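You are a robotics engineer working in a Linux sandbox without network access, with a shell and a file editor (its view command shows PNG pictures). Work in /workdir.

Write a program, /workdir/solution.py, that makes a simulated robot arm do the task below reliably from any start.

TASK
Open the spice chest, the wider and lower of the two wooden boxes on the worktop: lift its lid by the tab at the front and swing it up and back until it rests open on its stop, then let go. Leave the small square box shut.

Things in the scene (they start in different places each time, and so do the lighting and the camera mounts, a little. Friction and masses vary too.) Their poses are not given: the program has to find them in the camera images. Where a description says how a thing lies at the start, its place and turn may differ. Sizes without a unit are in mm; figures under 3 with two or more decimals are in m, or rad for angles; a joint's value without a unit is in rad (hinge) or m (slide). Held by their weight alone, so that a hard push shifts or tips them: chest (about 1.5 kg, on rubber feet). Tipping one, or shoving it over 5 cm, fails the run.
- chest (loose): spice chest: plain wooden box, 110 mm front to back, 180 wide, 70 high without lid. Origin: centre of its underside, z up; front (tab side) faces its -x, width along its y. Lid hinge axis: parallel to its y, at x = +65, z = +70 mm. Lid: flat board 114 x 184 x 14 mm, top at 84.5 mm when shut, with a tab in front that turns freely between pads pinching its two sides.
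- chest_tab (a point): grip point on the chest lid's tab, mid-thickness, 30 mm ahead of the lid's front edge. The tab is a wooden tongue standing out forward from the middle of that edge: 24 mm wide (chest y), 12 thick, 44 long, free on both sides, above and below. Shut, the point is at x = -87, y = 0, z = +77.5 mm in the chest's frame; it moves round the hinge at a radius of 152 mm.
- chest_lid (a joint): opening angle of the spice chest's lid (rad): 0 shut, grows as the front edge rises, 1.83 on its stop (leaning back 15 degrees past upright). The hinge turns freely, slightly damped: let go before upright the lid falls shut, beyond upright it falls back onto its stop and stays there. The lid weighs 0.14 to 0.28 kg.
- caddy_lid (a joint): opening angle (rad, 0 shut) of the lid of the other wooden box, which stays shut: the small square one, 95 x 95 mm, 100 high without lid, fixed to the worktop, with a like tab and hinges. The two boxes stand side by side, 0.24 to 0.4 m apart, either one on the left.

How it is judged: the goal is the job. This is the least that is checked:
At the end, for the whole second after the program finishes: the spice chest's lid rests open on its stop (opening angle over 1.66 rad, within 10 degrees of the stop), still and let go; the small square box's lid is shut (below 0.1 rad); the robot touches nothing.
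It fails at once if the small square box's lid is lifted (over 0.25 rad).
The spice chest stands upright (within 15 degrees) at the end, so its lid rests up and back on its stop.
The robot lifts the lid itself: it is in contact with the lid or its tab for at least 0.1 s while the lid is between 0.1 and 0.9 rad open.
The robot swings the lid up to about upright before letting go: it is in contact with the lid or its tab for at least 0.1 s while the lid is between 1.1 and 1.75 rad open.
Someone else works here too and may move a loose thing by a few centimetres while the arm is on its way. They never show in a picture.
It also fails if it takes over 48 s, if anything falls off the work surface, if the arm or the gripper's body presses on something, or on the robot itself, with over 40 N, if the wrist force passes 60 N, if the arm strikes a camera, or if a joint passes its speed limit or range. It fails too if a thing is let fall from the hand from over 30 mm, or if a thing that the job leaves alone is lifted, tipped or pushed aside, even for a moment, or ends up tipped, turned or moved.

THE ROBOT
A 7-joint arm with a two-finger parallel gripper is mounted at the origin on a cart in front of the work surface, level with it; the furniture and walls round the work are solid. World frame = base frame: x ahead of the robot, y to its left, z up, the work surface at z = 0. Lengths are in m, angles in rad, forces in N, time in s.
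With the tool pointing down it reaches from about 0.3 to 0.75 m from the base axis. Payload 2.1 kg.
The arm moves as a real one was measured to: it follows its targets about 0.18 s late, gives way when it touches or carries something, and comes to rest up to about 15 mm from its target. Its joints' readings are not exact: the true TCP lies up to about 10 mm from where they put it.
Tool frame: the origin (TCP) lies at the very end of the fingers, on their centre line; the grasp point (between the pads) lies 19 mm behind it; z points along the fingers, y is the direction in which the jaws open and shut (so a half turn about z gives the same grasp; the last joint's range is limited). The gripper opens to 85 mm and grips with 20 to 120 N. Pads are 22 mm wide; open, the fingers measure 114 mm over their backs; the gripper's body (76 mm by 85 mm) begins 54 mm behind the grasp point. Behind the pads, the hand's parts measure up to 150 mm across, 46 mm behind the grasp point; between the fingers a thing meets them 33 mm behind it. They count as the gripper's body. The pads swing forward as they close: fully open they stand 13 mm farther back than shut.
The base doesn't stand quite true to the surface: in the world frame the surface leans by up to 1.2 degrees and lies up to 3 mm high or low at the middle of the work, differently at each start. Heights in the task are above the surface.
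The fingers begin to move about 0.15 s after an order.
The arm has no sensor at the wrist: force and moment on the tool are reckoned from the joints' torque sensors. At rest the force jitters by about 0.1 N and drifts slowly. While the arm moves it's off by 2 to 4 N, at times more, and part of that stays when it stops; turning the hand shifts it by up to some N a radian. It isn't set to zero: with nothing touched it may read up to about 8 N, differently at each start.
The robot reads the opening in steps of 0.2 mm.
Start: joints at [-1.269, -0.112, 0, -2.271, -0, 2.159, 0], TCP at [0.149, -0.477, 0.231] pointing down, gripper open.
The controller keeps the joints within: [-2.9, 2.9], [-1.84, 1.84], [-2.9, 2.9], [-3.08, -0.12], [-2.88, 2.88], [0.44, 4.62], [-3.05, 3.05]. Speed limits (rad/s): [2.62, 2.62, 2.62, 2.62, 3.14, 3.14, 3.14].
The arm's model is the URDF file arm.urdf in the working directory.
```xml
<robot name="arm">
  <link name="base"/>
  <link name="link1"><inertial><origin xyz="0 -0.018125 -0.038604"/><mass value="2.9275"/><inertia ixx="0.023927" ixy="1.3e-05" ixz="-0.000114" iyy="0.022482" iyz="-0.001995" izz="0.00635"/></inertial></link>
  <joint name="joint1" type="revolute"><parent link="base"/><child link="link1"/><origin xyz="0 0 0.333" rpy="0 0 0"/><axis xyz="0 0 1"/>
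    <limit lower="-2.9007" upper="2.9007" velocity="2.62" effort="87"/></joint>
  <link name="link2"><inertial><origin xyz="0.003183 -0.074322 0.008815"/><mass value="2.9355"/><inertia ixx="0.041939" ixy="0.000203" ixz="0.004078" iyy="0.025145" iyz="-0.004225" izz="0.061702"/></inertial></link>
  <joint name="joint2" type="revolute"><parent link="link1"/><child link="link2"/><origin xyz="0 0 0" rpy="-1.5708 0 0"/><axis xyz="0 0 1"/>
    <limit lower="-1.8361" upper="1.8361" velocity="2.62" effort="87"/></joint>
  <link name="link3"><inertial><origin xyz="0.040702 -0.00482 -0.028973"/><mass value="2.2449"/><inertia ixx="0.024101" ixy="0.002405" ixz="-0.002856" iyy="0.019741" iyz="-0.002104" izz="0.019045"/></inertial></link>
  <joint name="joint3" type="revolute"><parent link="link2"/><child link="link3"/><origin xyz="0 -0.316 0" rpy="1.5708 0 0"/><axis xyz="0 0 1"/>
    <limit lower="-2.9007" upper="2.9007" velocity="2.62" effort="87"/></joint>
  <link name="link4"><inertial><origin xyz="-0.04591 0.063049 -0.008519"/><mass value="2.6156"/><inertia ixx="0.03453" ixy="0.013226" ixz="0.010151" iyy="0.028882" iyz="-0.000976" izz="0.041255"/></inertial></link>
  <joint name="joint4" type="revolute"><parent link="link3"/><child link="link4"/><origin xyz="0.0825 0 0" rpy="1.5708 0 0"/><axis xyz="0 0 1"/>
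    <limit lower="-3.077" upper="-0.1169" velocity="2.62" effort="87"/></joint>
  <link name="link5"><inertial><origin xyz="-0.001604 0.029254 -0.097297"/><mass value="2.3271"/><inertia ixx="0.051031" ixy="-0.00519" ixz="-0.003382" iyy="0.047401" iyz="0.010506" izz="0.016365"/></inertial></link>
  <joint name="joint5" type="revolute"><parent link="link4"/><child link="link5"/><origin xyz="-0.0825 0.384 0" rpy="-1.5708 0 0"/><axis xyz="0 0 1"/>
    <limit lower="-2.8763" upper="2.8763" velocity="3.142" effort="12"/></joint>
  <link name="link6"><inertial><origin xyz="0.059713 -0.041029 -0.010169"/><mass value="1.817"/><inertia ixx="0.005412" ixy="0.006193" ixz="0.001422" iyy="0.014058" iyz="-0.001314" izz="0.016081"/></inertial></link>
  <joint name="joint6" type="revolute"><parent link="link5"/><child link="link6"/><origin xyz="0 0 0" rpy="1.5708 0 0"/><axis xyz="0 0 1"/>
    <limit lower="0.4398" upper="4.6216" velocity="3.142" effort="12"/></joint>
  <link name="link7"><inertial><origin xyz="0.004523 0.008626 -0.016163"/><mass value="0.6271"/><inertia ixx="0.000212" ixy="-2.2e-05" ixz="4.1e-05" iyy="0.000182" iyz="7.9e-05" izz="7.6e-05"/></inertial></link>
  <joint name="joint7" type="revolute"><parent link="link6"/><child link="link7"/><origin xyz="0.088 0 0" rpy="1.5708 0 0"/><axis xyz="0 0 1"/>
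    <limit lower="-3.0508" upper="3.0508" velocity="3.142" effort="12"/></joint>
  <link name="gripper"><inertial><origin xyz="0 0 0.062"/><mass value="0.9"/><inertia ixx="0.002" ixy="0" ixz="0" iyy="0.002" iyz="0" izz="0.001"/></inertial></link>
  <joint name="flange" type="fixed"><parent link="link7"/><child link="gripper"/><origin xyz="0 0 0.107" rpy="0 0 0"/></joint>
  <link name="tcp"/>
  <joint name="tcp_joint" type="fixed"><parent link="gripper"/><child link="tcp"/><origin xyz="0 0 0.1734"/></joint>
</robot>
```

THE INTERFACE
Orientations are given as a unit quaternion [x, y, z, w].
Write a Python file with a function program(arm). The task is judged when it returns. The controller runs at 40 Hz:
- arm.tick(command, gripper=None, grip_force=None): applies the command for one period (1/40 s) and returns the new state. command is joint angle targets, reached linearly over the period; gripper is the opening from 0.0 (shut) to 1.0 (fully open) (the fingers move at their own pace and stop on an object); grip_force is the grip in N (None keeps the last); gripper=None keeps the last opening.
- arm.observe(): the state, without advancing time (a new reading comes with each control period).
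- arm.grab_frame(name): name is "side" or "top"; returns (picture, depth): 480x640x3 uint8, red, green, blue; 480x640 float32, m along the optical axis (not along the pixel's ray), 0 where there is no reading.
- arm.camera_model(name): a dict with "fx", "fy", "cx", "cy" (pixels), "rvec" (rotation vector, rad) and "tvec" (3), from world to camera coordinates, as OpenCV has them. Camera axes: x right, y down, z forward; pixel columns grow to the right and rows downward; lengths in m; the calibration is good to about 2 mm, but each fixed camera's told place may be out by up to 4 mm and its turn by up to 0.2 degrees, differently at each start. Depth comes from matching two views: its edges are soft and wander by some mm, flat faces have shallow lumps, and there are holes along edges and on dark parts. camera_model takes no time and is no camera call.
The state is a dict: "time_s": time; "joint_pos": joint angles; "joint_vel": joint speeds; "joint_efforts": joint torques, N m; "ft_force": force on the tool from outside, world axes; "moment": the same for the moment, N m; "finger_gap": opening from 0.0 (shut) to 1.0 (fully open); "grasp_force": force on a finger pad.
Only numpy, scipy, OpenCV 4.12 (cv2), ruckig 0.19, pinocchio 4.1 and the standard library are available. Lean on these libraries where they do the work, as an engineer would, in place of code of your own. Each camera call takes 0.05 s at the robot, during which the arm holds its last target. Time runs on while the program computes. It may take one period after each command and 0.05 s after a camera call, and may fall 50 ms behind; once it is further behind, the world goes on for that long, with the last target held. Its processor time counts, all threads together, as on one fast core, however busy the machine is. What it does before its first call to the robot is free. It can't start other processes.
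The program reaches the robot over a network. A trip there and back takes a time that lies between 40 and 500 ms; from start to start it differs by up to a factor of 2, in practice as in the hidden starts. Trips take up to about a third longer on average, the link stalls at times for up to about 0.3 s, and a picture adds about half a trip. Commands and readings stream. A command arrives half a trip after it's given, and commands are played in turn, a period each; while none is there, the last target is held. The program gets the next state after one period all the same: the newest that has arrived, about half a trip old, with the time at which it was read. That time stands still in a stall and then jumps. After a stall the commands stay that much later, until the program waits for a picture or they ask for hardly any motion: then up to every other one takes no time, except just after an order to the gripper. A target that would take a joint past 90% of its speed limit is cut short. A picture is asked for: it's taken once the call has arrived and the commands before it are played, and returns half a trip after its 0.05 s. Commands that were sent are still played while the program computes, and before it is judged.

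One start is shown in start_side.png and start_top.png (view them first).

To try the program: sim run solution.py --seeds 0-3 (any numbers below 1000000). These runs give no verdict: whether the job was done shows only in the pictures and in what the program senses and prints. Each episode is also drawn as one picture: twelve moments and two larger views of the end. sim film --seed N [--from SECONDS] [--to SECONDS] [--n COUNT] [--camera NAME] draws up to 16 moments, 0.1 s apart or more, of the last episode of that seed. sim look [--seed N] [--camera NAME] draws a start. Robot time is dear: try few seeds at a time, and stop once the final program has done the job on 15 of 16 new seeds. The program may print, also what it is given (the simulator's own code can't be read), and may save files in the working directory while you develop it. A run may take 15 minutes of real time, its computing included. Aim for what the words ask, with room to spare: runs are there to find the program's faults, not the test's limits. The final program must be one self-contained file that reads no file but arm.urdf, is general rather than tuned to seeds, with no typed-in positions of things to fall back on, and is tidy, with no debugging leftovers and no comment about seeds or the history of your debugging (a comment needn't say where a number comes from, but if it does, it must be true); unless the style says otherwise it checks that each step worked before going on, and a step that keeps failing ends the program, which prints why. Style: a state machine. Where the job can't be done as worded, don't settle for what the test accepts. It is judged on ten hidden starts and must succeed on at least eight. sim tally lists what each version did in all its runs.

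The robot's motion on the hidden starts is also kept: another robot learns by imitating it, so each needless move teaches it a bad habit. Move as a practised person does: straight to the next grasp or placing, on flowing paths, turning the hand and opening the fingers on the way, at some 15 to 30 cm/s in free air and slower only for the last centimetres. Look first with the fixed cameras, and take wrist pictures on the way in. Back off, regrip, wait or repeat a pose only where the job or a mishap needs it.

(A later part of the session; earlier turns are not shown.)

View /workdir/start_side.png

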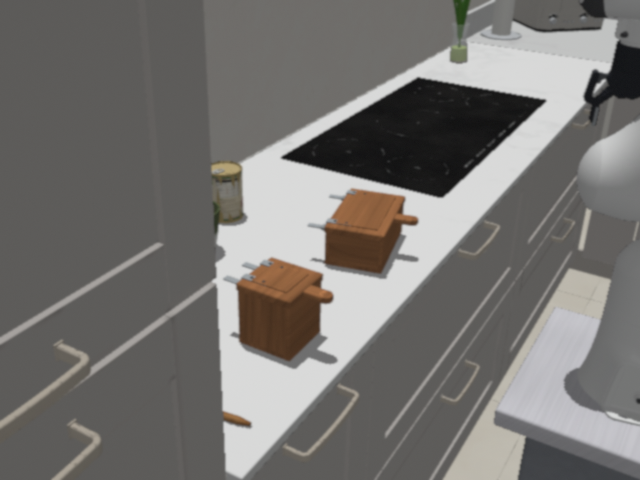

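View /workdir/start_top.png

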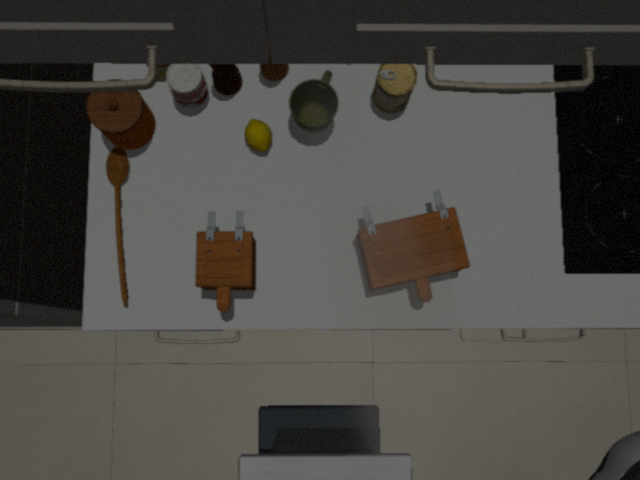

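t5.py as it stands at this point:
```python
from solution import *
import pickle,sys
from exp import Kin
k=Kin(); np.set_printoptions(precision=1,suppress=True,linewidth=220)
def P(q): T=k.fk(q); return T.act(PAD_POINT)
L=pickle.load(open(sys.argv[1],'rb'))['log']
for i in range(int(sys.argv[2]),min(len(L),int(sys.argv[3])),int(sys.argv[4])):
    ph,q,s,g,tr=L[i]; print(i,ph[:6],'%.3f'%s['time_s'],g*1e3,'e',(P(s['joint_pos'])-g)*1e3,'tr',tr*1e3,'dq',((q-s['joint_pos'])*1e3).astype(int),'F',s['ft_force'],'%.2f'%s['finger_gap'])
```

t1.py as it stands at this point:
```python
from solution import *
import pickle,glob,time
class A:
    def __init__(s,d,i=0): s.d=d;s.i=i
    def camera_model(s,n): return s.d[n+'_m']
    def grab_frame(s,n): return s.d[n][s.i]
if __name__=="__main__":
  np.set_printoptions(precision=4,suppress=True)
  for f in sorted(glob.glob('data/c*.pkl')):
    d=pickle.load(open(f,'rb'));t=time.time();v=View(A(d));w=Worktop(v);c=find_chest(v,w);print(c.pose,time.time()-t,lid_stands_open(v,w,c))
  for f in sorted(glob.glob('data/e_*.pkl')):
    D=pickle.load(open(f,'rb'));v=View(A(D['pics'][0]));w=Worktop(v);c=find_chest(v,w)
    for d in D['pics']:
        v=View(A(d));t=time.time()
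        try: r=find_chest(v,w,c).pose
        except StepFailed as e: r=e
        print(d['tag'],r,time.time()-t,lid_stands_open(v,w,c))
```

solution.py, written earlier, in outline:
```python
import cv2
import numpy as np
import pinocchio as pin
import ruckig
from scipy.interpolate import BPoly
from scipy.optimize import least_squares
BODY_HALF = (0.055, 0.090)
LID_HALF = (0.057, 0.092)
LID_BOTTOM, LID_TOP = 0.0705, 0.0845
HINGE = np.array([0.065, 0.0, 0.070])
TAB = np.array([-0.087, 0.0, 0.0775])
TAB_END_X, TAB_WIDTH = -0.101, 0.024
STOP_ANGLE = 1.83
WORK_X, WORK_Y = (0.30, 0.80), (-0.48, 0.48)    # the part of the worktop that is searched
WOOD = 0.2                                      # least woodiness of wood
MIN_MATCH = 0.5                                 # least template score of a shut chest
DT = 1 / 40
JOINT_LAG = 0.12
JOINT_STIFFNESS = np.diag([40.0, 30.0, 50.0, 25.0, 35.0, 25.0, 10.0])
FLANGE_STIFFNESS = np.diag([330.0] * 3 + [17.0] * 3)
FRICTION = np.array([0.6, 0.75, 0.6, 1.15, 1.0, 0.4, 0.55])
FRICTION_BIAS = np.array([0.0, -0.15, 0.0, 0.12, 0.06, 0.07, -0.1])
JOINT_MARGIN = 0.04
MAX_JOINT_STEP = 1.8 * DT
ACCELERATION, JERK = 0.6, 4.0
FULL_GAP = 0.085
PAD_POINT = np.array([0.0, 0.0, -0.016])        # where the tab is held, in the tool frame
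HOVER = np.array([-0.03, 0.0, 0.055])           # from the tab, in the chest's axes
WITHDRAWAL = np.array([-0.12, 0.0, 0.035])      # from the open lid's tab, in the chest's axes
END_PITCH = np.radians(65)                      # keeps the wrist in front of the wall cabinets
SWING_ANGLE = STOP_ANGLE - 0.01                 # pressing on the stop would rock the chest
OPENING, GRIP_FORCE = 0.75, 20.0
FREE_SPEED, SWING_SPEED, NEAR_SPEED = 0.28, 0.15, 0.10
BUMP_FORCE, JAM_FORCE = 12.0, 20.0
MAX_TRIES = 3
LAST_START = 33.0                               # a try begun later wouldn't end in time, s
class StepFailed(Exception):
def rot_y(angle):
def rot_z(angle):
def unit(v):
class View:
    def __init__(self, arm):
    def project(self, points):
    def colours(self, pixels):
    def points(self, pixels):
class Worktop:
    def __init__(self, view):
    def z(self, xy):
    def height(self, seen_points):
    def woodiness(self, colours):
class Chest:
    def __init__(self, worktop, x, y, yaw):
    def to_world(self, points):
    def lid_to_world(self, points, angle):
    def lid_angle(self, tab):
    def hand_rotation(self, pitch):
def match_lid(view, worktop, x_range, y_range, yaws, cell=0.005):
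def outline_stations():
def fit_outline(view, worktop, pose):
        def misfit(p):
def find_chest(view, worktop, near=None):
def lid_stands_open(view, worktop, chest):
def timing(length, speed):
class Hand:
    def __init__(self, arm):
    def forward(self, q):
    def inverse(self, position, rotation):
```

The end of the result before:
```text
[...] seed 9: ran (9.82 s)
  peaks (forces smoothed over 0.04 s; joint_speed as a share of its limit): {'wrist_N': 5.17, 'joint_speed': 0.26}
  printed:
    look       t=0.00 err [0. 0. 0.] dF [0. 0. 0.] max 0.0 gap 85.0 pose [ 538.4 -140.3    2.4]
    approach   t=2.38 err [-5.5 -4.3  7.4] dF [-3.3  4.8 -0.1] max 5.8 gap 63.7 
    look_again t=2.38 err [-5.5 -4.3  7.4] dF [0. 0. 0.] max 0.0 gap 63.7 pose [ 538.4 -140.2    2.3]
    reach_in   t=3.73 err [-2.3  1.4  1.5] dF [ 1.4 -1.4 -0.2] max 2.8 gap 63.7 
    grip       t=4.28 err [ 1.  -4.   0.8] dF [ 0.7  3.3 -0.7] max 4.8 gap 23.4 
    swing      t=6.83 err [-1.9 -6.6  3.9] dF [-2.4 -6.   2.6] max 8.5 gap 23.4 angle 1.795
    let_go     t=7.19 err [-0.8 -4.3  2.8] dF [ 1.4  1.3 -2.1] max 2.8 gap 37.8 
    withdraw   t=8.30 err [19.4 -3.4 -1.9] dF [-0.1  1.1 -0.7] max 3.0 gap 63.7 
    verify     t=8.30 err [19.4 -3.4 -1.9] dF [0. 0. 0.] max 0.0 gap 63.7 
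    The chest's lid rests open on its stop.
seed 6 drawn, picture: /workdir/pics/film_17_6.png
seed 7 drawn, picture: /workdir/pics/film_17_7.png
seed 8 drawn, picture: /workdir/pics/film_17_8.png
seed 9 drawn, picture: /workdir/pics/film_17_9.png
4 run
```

```bash
cd /workdir; python t5.py data/r_0.551_-0.156.pkl 80 330 3; cat > t9.py <<'E'
from solution import *
from t1 import A
import pickle,glob,sys
tiles=[]
for f in sorted(glob.glob('data/r_*.pkl'))[-8:] if len(sys.argv)<2 else sys.argv[1:]:
    D=pickle.load(open(f,'rb'));P=[p for p in D['pics'] if 'top' in p];v=View(A(P[0]));w=Worktop(v);c=find_chest(v,w);col=[]
    for p in (P[1],P[-1]):
        v=View(A(p));o=v.project(c.origin).astype(int)-[100,110]
        im=cv2.resize((v.picture/w.white*220).clip(0,255).astype('u1')[o[1]:o[1]+200,o[0]:o[0]+200,::-1],None,fx=2.4,fy=2.4,interpolation=cv2.INTER_CUBIC)
        if p is P[1]:
            x,y,yaw=c.pose;print(f,match_lid(v,w,(x-.17,x+.17),(y-.19,y+.19),yaw+np.radians(np.arange(-24,25,6))))
            c=find_chest(v,w,c);pts=c.to_world(np.r_[outline_stations()[0][::3,0],[TAB]])
        else: pts=np.r_[c.lid_to_world(np.array([[-.057,y,z] for y in(-.092,0,.092) for z in (LID_TOP,LID_BOTTOM)]),STOP_ANGLE),c.to_world(np.array([[x,y,.07] for x in(-.055,.055) for y in(-.09,.09)]))]
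        for q in v.project(pts): cv2.circle(im,tuple(((q-o+.5)*2.4).astype(int)),2,(0,255,0),-1)
        col.append(im)
    tiles.append(np.vstack(col))
while len(tiles)%4: tiles.append(tiles[0]*0)
cv2.imwrite('v1.png',np.vstack([np.hstack(tiles[i:i+4]) for i in range(0,len(tiles),4)]))
E
python t9.py
```

View /workdir/v1.png

View /workdir/pics/film_17_7.png

```text
80 approa 2.150 [ 431.  -134.   142.3] e [-39.6 -69.1  51.4] tr [0. 0. 0.] dq [221 152 -38 -57 -74 261  68] F [-1.4 -1.2 -0.2] 0.75
83 approa 2.225 [ 434.7 -126.5  136.2] e [-34.1 -61.   48.4] tr [0. 0. 0.] dq [203 152 -47 -45 -80 243  68] F [-2.1 -2.7  0.3] 0.75
86 approa 2.283 [ 437.1 -121.5  132.1] e [-29.8 -54.   45. ] tr [0. 0. 0.] dq [191 148 -57 -36 -85 224  69] F [-1.3 -1.5  0.8] 0.75
89 approa 2.367 [ 438.3 -118.9  129.9] e [-22.3 -40.1  36. ] tr [0. 0. 0.] dq [164 126 -68 -24 -83 181  64] F [-1.5 -0.2  0.2] 0.75
92 approa 2.450 [ 438.7 -118.1  129.3] e [-15.4 -25.9  25.7] tr [0. 0. 0.] dq [135  96 -77 -15 -77 134  58] F [-1.1 -0.7  0.2] 0.75
95 reach_ 2.825 [ 438.7 -118.1  129.3] e [-2.2  2.1 -1.7] tr [0. 0. 0.] dq [ 32   5 -37  -6 -33  22  31] F [-1.1 -0.2  1.1] 0.75
98 reach_ 2.900 [ 439.  -118.   128.7] e [-2.4  1.8 -1.7] tr [0. 0. 0.] dq [ 33   7 -37  -4 -34  21  33] F [-1.1 -0.2  1.3] 0.75
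101 reach_ 2.975 [ 440.4 -118.4  126.2] e [-3.7  1.7  1. ] tr [0. 0. 0.] dq [ 35  27 -39  15 -36  21  36] F [-1.1 -0.2  1.3] 0.75
104 reach_ 3.058 [ 443.1 -119.2  121.1] e [-6.4  2.1  6.1] tr [0. 0. 0.] dq [ 35  58 -38  36 -37  29  38] F [-1.2 -0.3  1.1] 0.75
107 reach_ 3.125 [ 446.5 -120.3  114.7] e [-9.6  3.  12.6] tr [0. 0. 0.] dq [ 33  86 -37  46 -38  47  39] F [-1.3 -0.1  0.8] 0.75
110 reach_ 3.200 [ 450.  -121.4  108.2] e [-12.3   3.9  19.1] tr [0. 0. 0.] dq [ 31 113 -35  56 -37  62  39] F [-1.6  0.1  1. ] 0.75
113 reach_ 3.275 [ 453.4 -122.5  101.6] e [-13.6   4.5  24.6] tr [0. 0. 0.] dq [ 28 134 -33  64 -35  72  37] F [-1.4 -0.3  0.9] 0.75
116 reach_ 3.342 [ 456.9 -123.6   95.1] e [-14.7   5.   28.6] tr [0. 0. 0.] dq [ 26 149 -31  70 -33  79  36] F [-1.7 -0.5  1.1] 0.75
119 reach_ 3.433 [ 460.4 -124.7   88.5] e [-14.5   5.1  29.1] tr [0. 0. 0.] dq [ 23 149 -28  72 -31  76  34] F [-2.2 -0.6  0.7] 0.75
122 reach_ 3.500 [ 463.7 -125.8   82.2] e [-15.1   5.3  29.8] tr [0. 0. 0.] dq [ 21 152 -26  76 -30  75  34] F [-1.8 -1.5  1.3] 0.75
125 reach_ 3.583 [ 466.3 -126.6   77.3] e [-14.3   5.1  26.9] tr [0. 0. 0.] dq [ 20 140 -24  74 -29  66  33] F [-2.9 -0.5  0.5] 0.75
128 reach_ 3.650 [ 467.5 -127.    75. ] e [-12.7   4.6  23. ] tr [0. 0. 0.] dq [ 19 123 -22  69 -28  56  32] F [-2.9 -0.6  0.9] 0.75
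131 reach_ 3.725 [ 467.8 -127.1   74.5] e [-9.8  3.6 16.7] tr [0. 0. 0.] dq [ 18  96 -21  58 -25  41  29] F [-3.2 -1.7 -0.4] 0.75
134 reach_ 3.808 [ 467.8 -127.1   74.5] e [-6.4  2.6  9.8] tr [0. 0. 0.] dq [ 17  67 -19  45 -20  26  23] F [-2.1 -2.1 -0.7] 0.75
137 reach_ 3.867 [ 467.8 -127.1   74.5] e [-4.5  2.   5.8] tr [0. 0. 0.] dq [ 17  49 -18  37 -14  18  17] F [-2.  -0.6 -0.4] 0.75
140 reach_ 3.950 [ 467.8 -127.1   74.5] e [-2.5  1.4  1.6] tr [0. 0. 0.] dq [ 16  32 -17  28  -8  10  10] F [-2.1 -0.8  0.3] 0.75
143 grip 4.025 [ 467.8 -127.1   74.5] e [-1.4  1.  -0.3] tr [0. 0. 0.] dq [ 16  23 -17  24  -3   8   4] F [-2.1 -0.3 -0. ] 0.75
146 grip 4.100 [ 467.8 -127.1   74.5] e [-0.7  0.8 -0.8] tr [0. 0. 0.] dq [ 16  20 -16  21   1   7   0] F [-2.2 -0.2  0.3] 0.75
149 grip 4.175 [ 467.8 -127.1   74.5] e [-0.1  0.7 -0.6] tr [0. 0. 0.] dq [ 16  20 -16  20   6   7  -5] F [-2.4 -0.6  0.2] 0.75
152 grip 4.258 [ 467.8 -127.1   74.5] e [ 0.4  0.6 -0.3] tr [0. 0. 0.] dq [ 16  20 -15  19   9   7  -9] F [-2.6 -0.8 -0.1] 0.68
155 grip 4.333 [ 467.8 -127.1   74.5] e [ 0.5  0.5 -0.1] tr [0. 0. 0.] dq [ 16  20 -15  19  13   7 -12] F [-2.6 -0.9 -0.1] 0.55
158 grip 4.392 [ 467.8 -127.1   74.5] e [ 0.6  0.5 -0.1] tr [0. 0. 0.] dq [ 16  20 -15  18  16   7 -15] F [-2.7 -0.8 -0.1] 0.45
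161 grip 4.458 [ 467.8 -127.1   74.5] e [ 0.5  0.4 -0.1] tr [0. 0. 0.] dq [ 16  20 -15  18  18   7 -18] F [-7.9 -7.8  4.1] 0.33
164 swing 4.558 [ 467.8 -127.1   74.6] e [ 0.2 -1.1 -0.1] tr [0. 0. 0.] dq [ 16  19 -11  18  20   7 -20] F [-5.7 -0.5  4.8] 0.28
167 swing 4.617 [ 467.9 -127.2   75.8] e [ 0.2 -1.1 -1.3] tr [0. 0. 0.] dq [ 16   1 -11  10  19  -5 -19] F [-5.6 -0.1  4.8] 0.28
170 swing 4.708 [ 468.1 -127.3   79.7] e [-0.  -0.9 -5.2] tr [0. 0. 0.] dq [ 16 -32 -12  -9   8 -24  -8] F [-5.6 -0.   5. ] 0.28
173 swing 4.775 [ 468.7 -127.7   87. ] e [ -0.6  -0.5 -12.5] tr [0. 0. 0.] dq [ 15 -61 -14 -25 -18 -33  19] F [-5.4 -0.   4.6] 0.28
176 swing 4.850 [ 470.1 -128.5   96.9] e [ -2.    0.2 -22.2] tr [0. 0. 0.] dq [ 14 -88 -15 -26 -30 -52  33] F [-2.7 -0.6 -0.4] 0.28
179 swing 4.925 [ 472.4 -129.6  107.8] e [ -4.2   1.3 -32.5] tr [0. 0. 0.] dq [  11 -112  -13  -21  -32  -73   34] F [-1.6 -1.1 -1.7] 0.28
182 swing 4.992 [ 475.4 -130.9  118.5] e [ -7.2   2.5 -41.4] tr [0. 0. 0.] dq [   5 -120  -10    3  -34  -97   33] F [-2.2 -1.3 -2.4] 0.28
185 swing 5.075 [ 479.2 -132.5  129. ] e [-10.6   3.8 -46.9] tr [0. 0. 0.] dq [  -1 -120   -6   22  -34 -109   31] F [-2.2 -1.7 -2.8] 0.28
188 swing 5.150 [ 483.7 -134.4  139.1] e [-14.4   5.2 -49.8] tr [0. 0. 0.] dq [  -6 -116   -4   34  -32 -112   27] F [-2.8 -1.4 -3. ] 0.28
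191 swing 5.225 [ 488.9 -136.5  148.9] e [-18.1   6.5 -50.1] tr [0. 0. 0.] dq [  -7 -103   -3   48  -28 -110   14] F [-5.2 -1.6 -3.6] 0.28
194 swing 5.308 [ 494.7 -138.9  158.2] e [-21.3   7.4 -47.1] tr [0. 0. 0.] dq [  -9  -82   -3   61  -22 -100   -4] F [-5.4 -1.4 -3.1] 0.28
197 swing 5.383 [ 501.2 -141.5  167. ] e [-24.2   8.2 -44.2] tr [0. 0. 0.] dq [-10 -62  -3  73 -16 -91 -25] F [-4.2 -1.3 -2.9] 0.28
200 swing 5.450 [ 508.3 -144.2  175.3] e [-27.3   9.2 -42. ] tr [0. 0. 0.] dq [-10 -43  -2  86 -15 -86 -26] F [-3.3 -0.9 -3.3] 0.28
203 swing 5.525 [ 516.  -147.2  183. ] e [-29.7   9.8 -38.5] tr [0. 0. 0.] dq [-10 -23  -2  97 -14 -79 -27] F [-3.5 -0.5 -3.5] 0.28
206 swing 5.600 [ 524.2 -150.4  190. ] e [-32.1  10.4 -35.4] tr [0. 0. 0.] dq [-10   5  -1 113 -14 -70 -27] F [-4.7 -1.8 -3.1] 0.28
209 swing 5.675 [ 532.8 -153.7  196.4] e [-34.7  11.1 -32.7] tr [0. 0. 0.] dq [-10  32  -1 128 -14 -60 -27] F [-3.4 -2.  -2.3] 0.28
212 swing 5.750 [ 541.9 -157.1  202.1] e [-37.5  11.9 -30.3] tr [0. 0. 0.] dq [-10  47  -1 137 -12 -53 -28] F [-5.5 -0.7 -0.1] 0.28
215 swing 5.825 [ 551.3 -160.7  207.1] e [-40.3  12.7 -27.6] tr [0. 0. 0.] dq [ -9  63  -1 146 -10 -45 -29] F [-2.8 -1.6 -4.6] 0.28
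218 swing 5.883 [ 561.1 -164.3  211.3] e [-44.3  14.  -26. ] tr [0. 0. 0.] dq [ -9  78   0 159  -8 -42 -30] F [-3.2 -1.1 -3.2] 0.28
221 swing 5.983 [ 571.1 -168.1  214.7] e [-43.9  13.5 -20.4] tr [0. 0. 0.] dq [ -9  90   0 158  -6 -32 -30] F [-4.3 -2.  -2.4] 0.28
224 swing 6.050 [ 581.4 -171.9  217.3] e [-46.7  14.4 -17.6] tr [0. 0. 0.] dq [ -9 104   0 167  -4 -26 -31] F [-5.1 -1.8 -1.9] 0.28
227 swing 6.125 [ 591.8 -175.7  219.2] e [-48.4  14.7 -13.9] tr [0. 0. 0.] dq [ -9 116   1 172  -3 -19 -31] F [-5.  -0.9 -2.2] 0.28
230 swing 6.200 [ 602.3 -179.6  220.1] e [-49.7  15.  -10. ] tr [0. 0. 0.] dq [ -9 127   2 176  -3 -13 -30] F [-5.8 -0.2 -1.3] 0.28
233 swing 6.283 [ 612.8 -183.5  220.3] e [-49.6  14.6  -5.5] tr [0. 0. 0.] dq [ -9 135   3 175  -4  -2 -29] F [-6.1 -1.5  0.1] 0.28
236 swing 6.350 [ 623.4 -187.3  219.6] e [-51.2  15.   -1.8] tr [0. 0. 0.] dq [-10 147   4 177  -6  16 -27] F [-5.7 -1.5  0.6] 0.28
239 swing 6.425 [ 633.6 -191.   218.2] e [-51.1  14.8   2.3] tr [0. 0. 0.] dq [-10 155   4 176 -11  26 -23] F [-5.8 -1.1  1.4] 0.28
242 swing 6.508 [ 642.  -194.   216.4] e [-48.   13.4   6.1] tr [0. 0. 0.] dq [-10 152   6 167 -13  31 -21] F [-5.3 -1.5  1.9] 0.28
245 swing 6.575 [ 647.5 -196.   214.9] e [-44.2  11.9   8.5] tr [0. 0. 0.] dq [-11 146   7 155 -13  34 -19] F [-5.3 -1.6  2.1] 0.28
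248 swing 6.650 [ 650.  -196.9  214.1] e [-36.2   8.8   9.5] tr [0. 0. 0.] dq [-11 126   9 130 -13  32 -18] F [-3.3 -1.1  3. ] 0.28
251 swing 6.725 [ 650.6 -197.1  214. ] e [-26.6   5.2   9. ] tr [0. 0. 0.] dq [-12 101  11 101 -11  27 -18] F [-4.2 -1.2  2.1] 0.28
254 swing 6.800 [ 650.6 -197.1  214. ] e [-17.8   2.    7.9] tr [0. 0. 0.] dq [-13  76  13  74 -11  22 -17] F [-4.2 -2.3  2.8] 0.28
257 swing 6.875 [ 650.6 -197.1  214. ] e [-11.1  -0.5   6.6] tr [0. 0. 0.] dq [-13  56  15  53 -11  18 -15] F [-3.4 -2.1  3.5] 0.28
260 swing 6.958 [ 650.6 -197.1  214. ] e [-6.3 -2.3  5.5] tr [0. 0. 0.] dq [-14  42  16  38 -11  15 -13] F [-4.2 -3.2  3.4] 0.28
263 swing 7.025 [ 650.6 -197.1  214. ] e [-4.2 -3.1  4.9] tr [0. 0. 0.] dq [-15  35  18  31 -12  15 -11] F [-4.2 -2.6  2.9] 0.28
266 let_go 7.100 [ 650.6 -197.1  214. ] e [-3.1 -3.4  4.6] tr [0. 0. 0.] dq [-15  32  18  27 -12  15 -10] F [-4.3 -2.7  3. ] 0.28
269 let_go 7.175 [ 650.6 -197.1  214. ] e [-2.8 -3.6  4.6] tr [0. 0. 0.] dq [-15  31  18  26 -12  15  -8] F [-4.3 -2.5  2.9] 0.28
272 let_go 7.250 [ 650.6 -197.1  214. ] e [-2.8 -3.6  4.5] tr [0. 0. 0.] dq [-15  31  18  26 -13  15  -7] F [-4.5 -2.5  2.8] 0.28
275 let_go 7.333 [ 650.6 -197.1  214. ] e [-2.8 -3.5  4.5] tr [0. 0. 0.] dq [-15  31  18  26 -13  15  -6] F [-2.8 -1.6  0.6] 0.30
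278 let_go 7.400 [ 650.6 -197.1  214. ] e [-2.5 -2.5  3.7] tr [0. 0. 0.] dq [-15  29  17  26 -13  14  -6] F [-3.2 -1.   1. ] 0.42
281 withdr 7.475 [ 650.5 -197.1  214. ] e [-2.  -1.   2.4] tr [0. 0. 0.] dq [-15  26  15  24 -13  13  -5] F [-2.5 -0.6  0.8] 0.55
284 withdr 7.550 [ 649.4 -196.7  214.3] e [-0.5 -0.4  1. ] tr [0. 0. 0.] dq [-15   2  13  -4 -14  18  -3] F [-2.6 -1.4  0.8] 0.68
287 withdr 7.633 [ 645.8 -195.4  215.4] e [ 3.3 -1.2 -0.7] tr [0. 0. 0.] dq [-14 -29  12 -42 -16  23   5] F [-2.2 -1.4  1. ] 0.75
290 withdr 7.692 [ 639.2 -193.   217.4] e [ 9.9 -3.6 -2.8] tr [0. 0. 0.] dq [-10 -51  10 -67 -22  26  23] F [-2.3 -1.2  1. ] 0.75
293 withdr 7.775 [ 629.5 -189.5  220.3] e [19.6 -7.  -5.8] tr [0. 0. 0.] dq [  -4  -82    7 -102  -26   31   39] F [-2.1 -1.3  1.5] 0.75
296 withdr 7.850 [ 616.8 -185.   224.1] e [ 31.4 -11.3  -9.9] tr [0. 0. 0.] dq [   2 -122    3 -144  -27   34   43] F [-1.2 -1.2  0.9] 0.75
299 withdr 7.925 [ 601.8 -179.6  228.6] e [ 43.7 -15.8 -14.4] tr [0. 0. 0.] dq [   5 -164    2 -186  -29   34   45] F [-1.3 -1.3  0.1] 0.75
302 withdr 7.992 [ 586.1 -174.   233.4] e [ 55.1 -19.8 -18.5] tr [0. 0. 0.] dq [   6 -204    2 -223  -31   32   46] F [-0.4 -1.7 -0.2] 0.75
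305 withdr 8.075 [ 571.1 -168.6  237.9] e [ 61.7 -21.8 -20.7] tr [0. 0. 0.] dq [   7 -228    2 -241  -32   26   47] F [ 0.5 -1.5 -1.5] 0.75
308 withdr 8.150 [ 558.4 -164.1  241.7] e [ 64.2 -22.  -20.9] tr [0. 0. 0.] dq [   6 -239    3 -243  -32   12   46] F [-1.1 -1.9 -1.5] 0.75
311 withdr 8.225 [ 548.7 -160.6  244.6] e [ 61.3 -20.3 -19. ] tr [0. 0. 0.] dq [   5 -231    3 -225  -31   -5   45] F [-0.6 -2.3 -1.4] 0.75
314 withdr 8.300 [ 542.1 -158.2  246.6] e [ 54.1 -17.3 -15.3] tr [0. 0. 0.] dq [   4 -206    2 -198  -30   -9   43] F [-1.1 -2.6 -0.2] 0.75
317 withdr 8.358 [ 538.5 -156.9  247.7] e [ 46.8 -14.4 -11.7] tr [0. 0. 0.] dq [   4 -179    2 -171  -29  -11   41] F [-0.2 -1.   0.3] 0.75
320 withdr 8.442 [ 537.4 -156.5  248. ] e [32.9 -9.4 -6.3] tr [0. 0. 0.] dq [   3 -130    0 -125  -28   -8   38] F [-1.5 -1.   0.1] 0.75
323 withdr 8.525 [ 537.3 -156.5  248. ] e [20.  -4.9 -2. ] tr [0. 0. 0.] dq [  4 -84  -1 -84 -27  -3  36] F [-1.9 -1.3  0.5] 0.75
data/r_0.509_0.168.pkl (1.296404242515564, array([0.50898727, 0.16753462, 0.02638927]))
data/r_0.538_-0.140.pkl (1.4006903171539307, array([ 0.54342093, -0.14031941,  0.0418215 ]))
data/r_0.551_-0.156.pkl (1.3663684129714966, array([ 0.55064048, -0.15566476, -0.34810413]))
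data/r_0.552_0.128.pkl (1.3772337436676025, array([ 0.55246023,  0.12807558, -0.08401551]))
```

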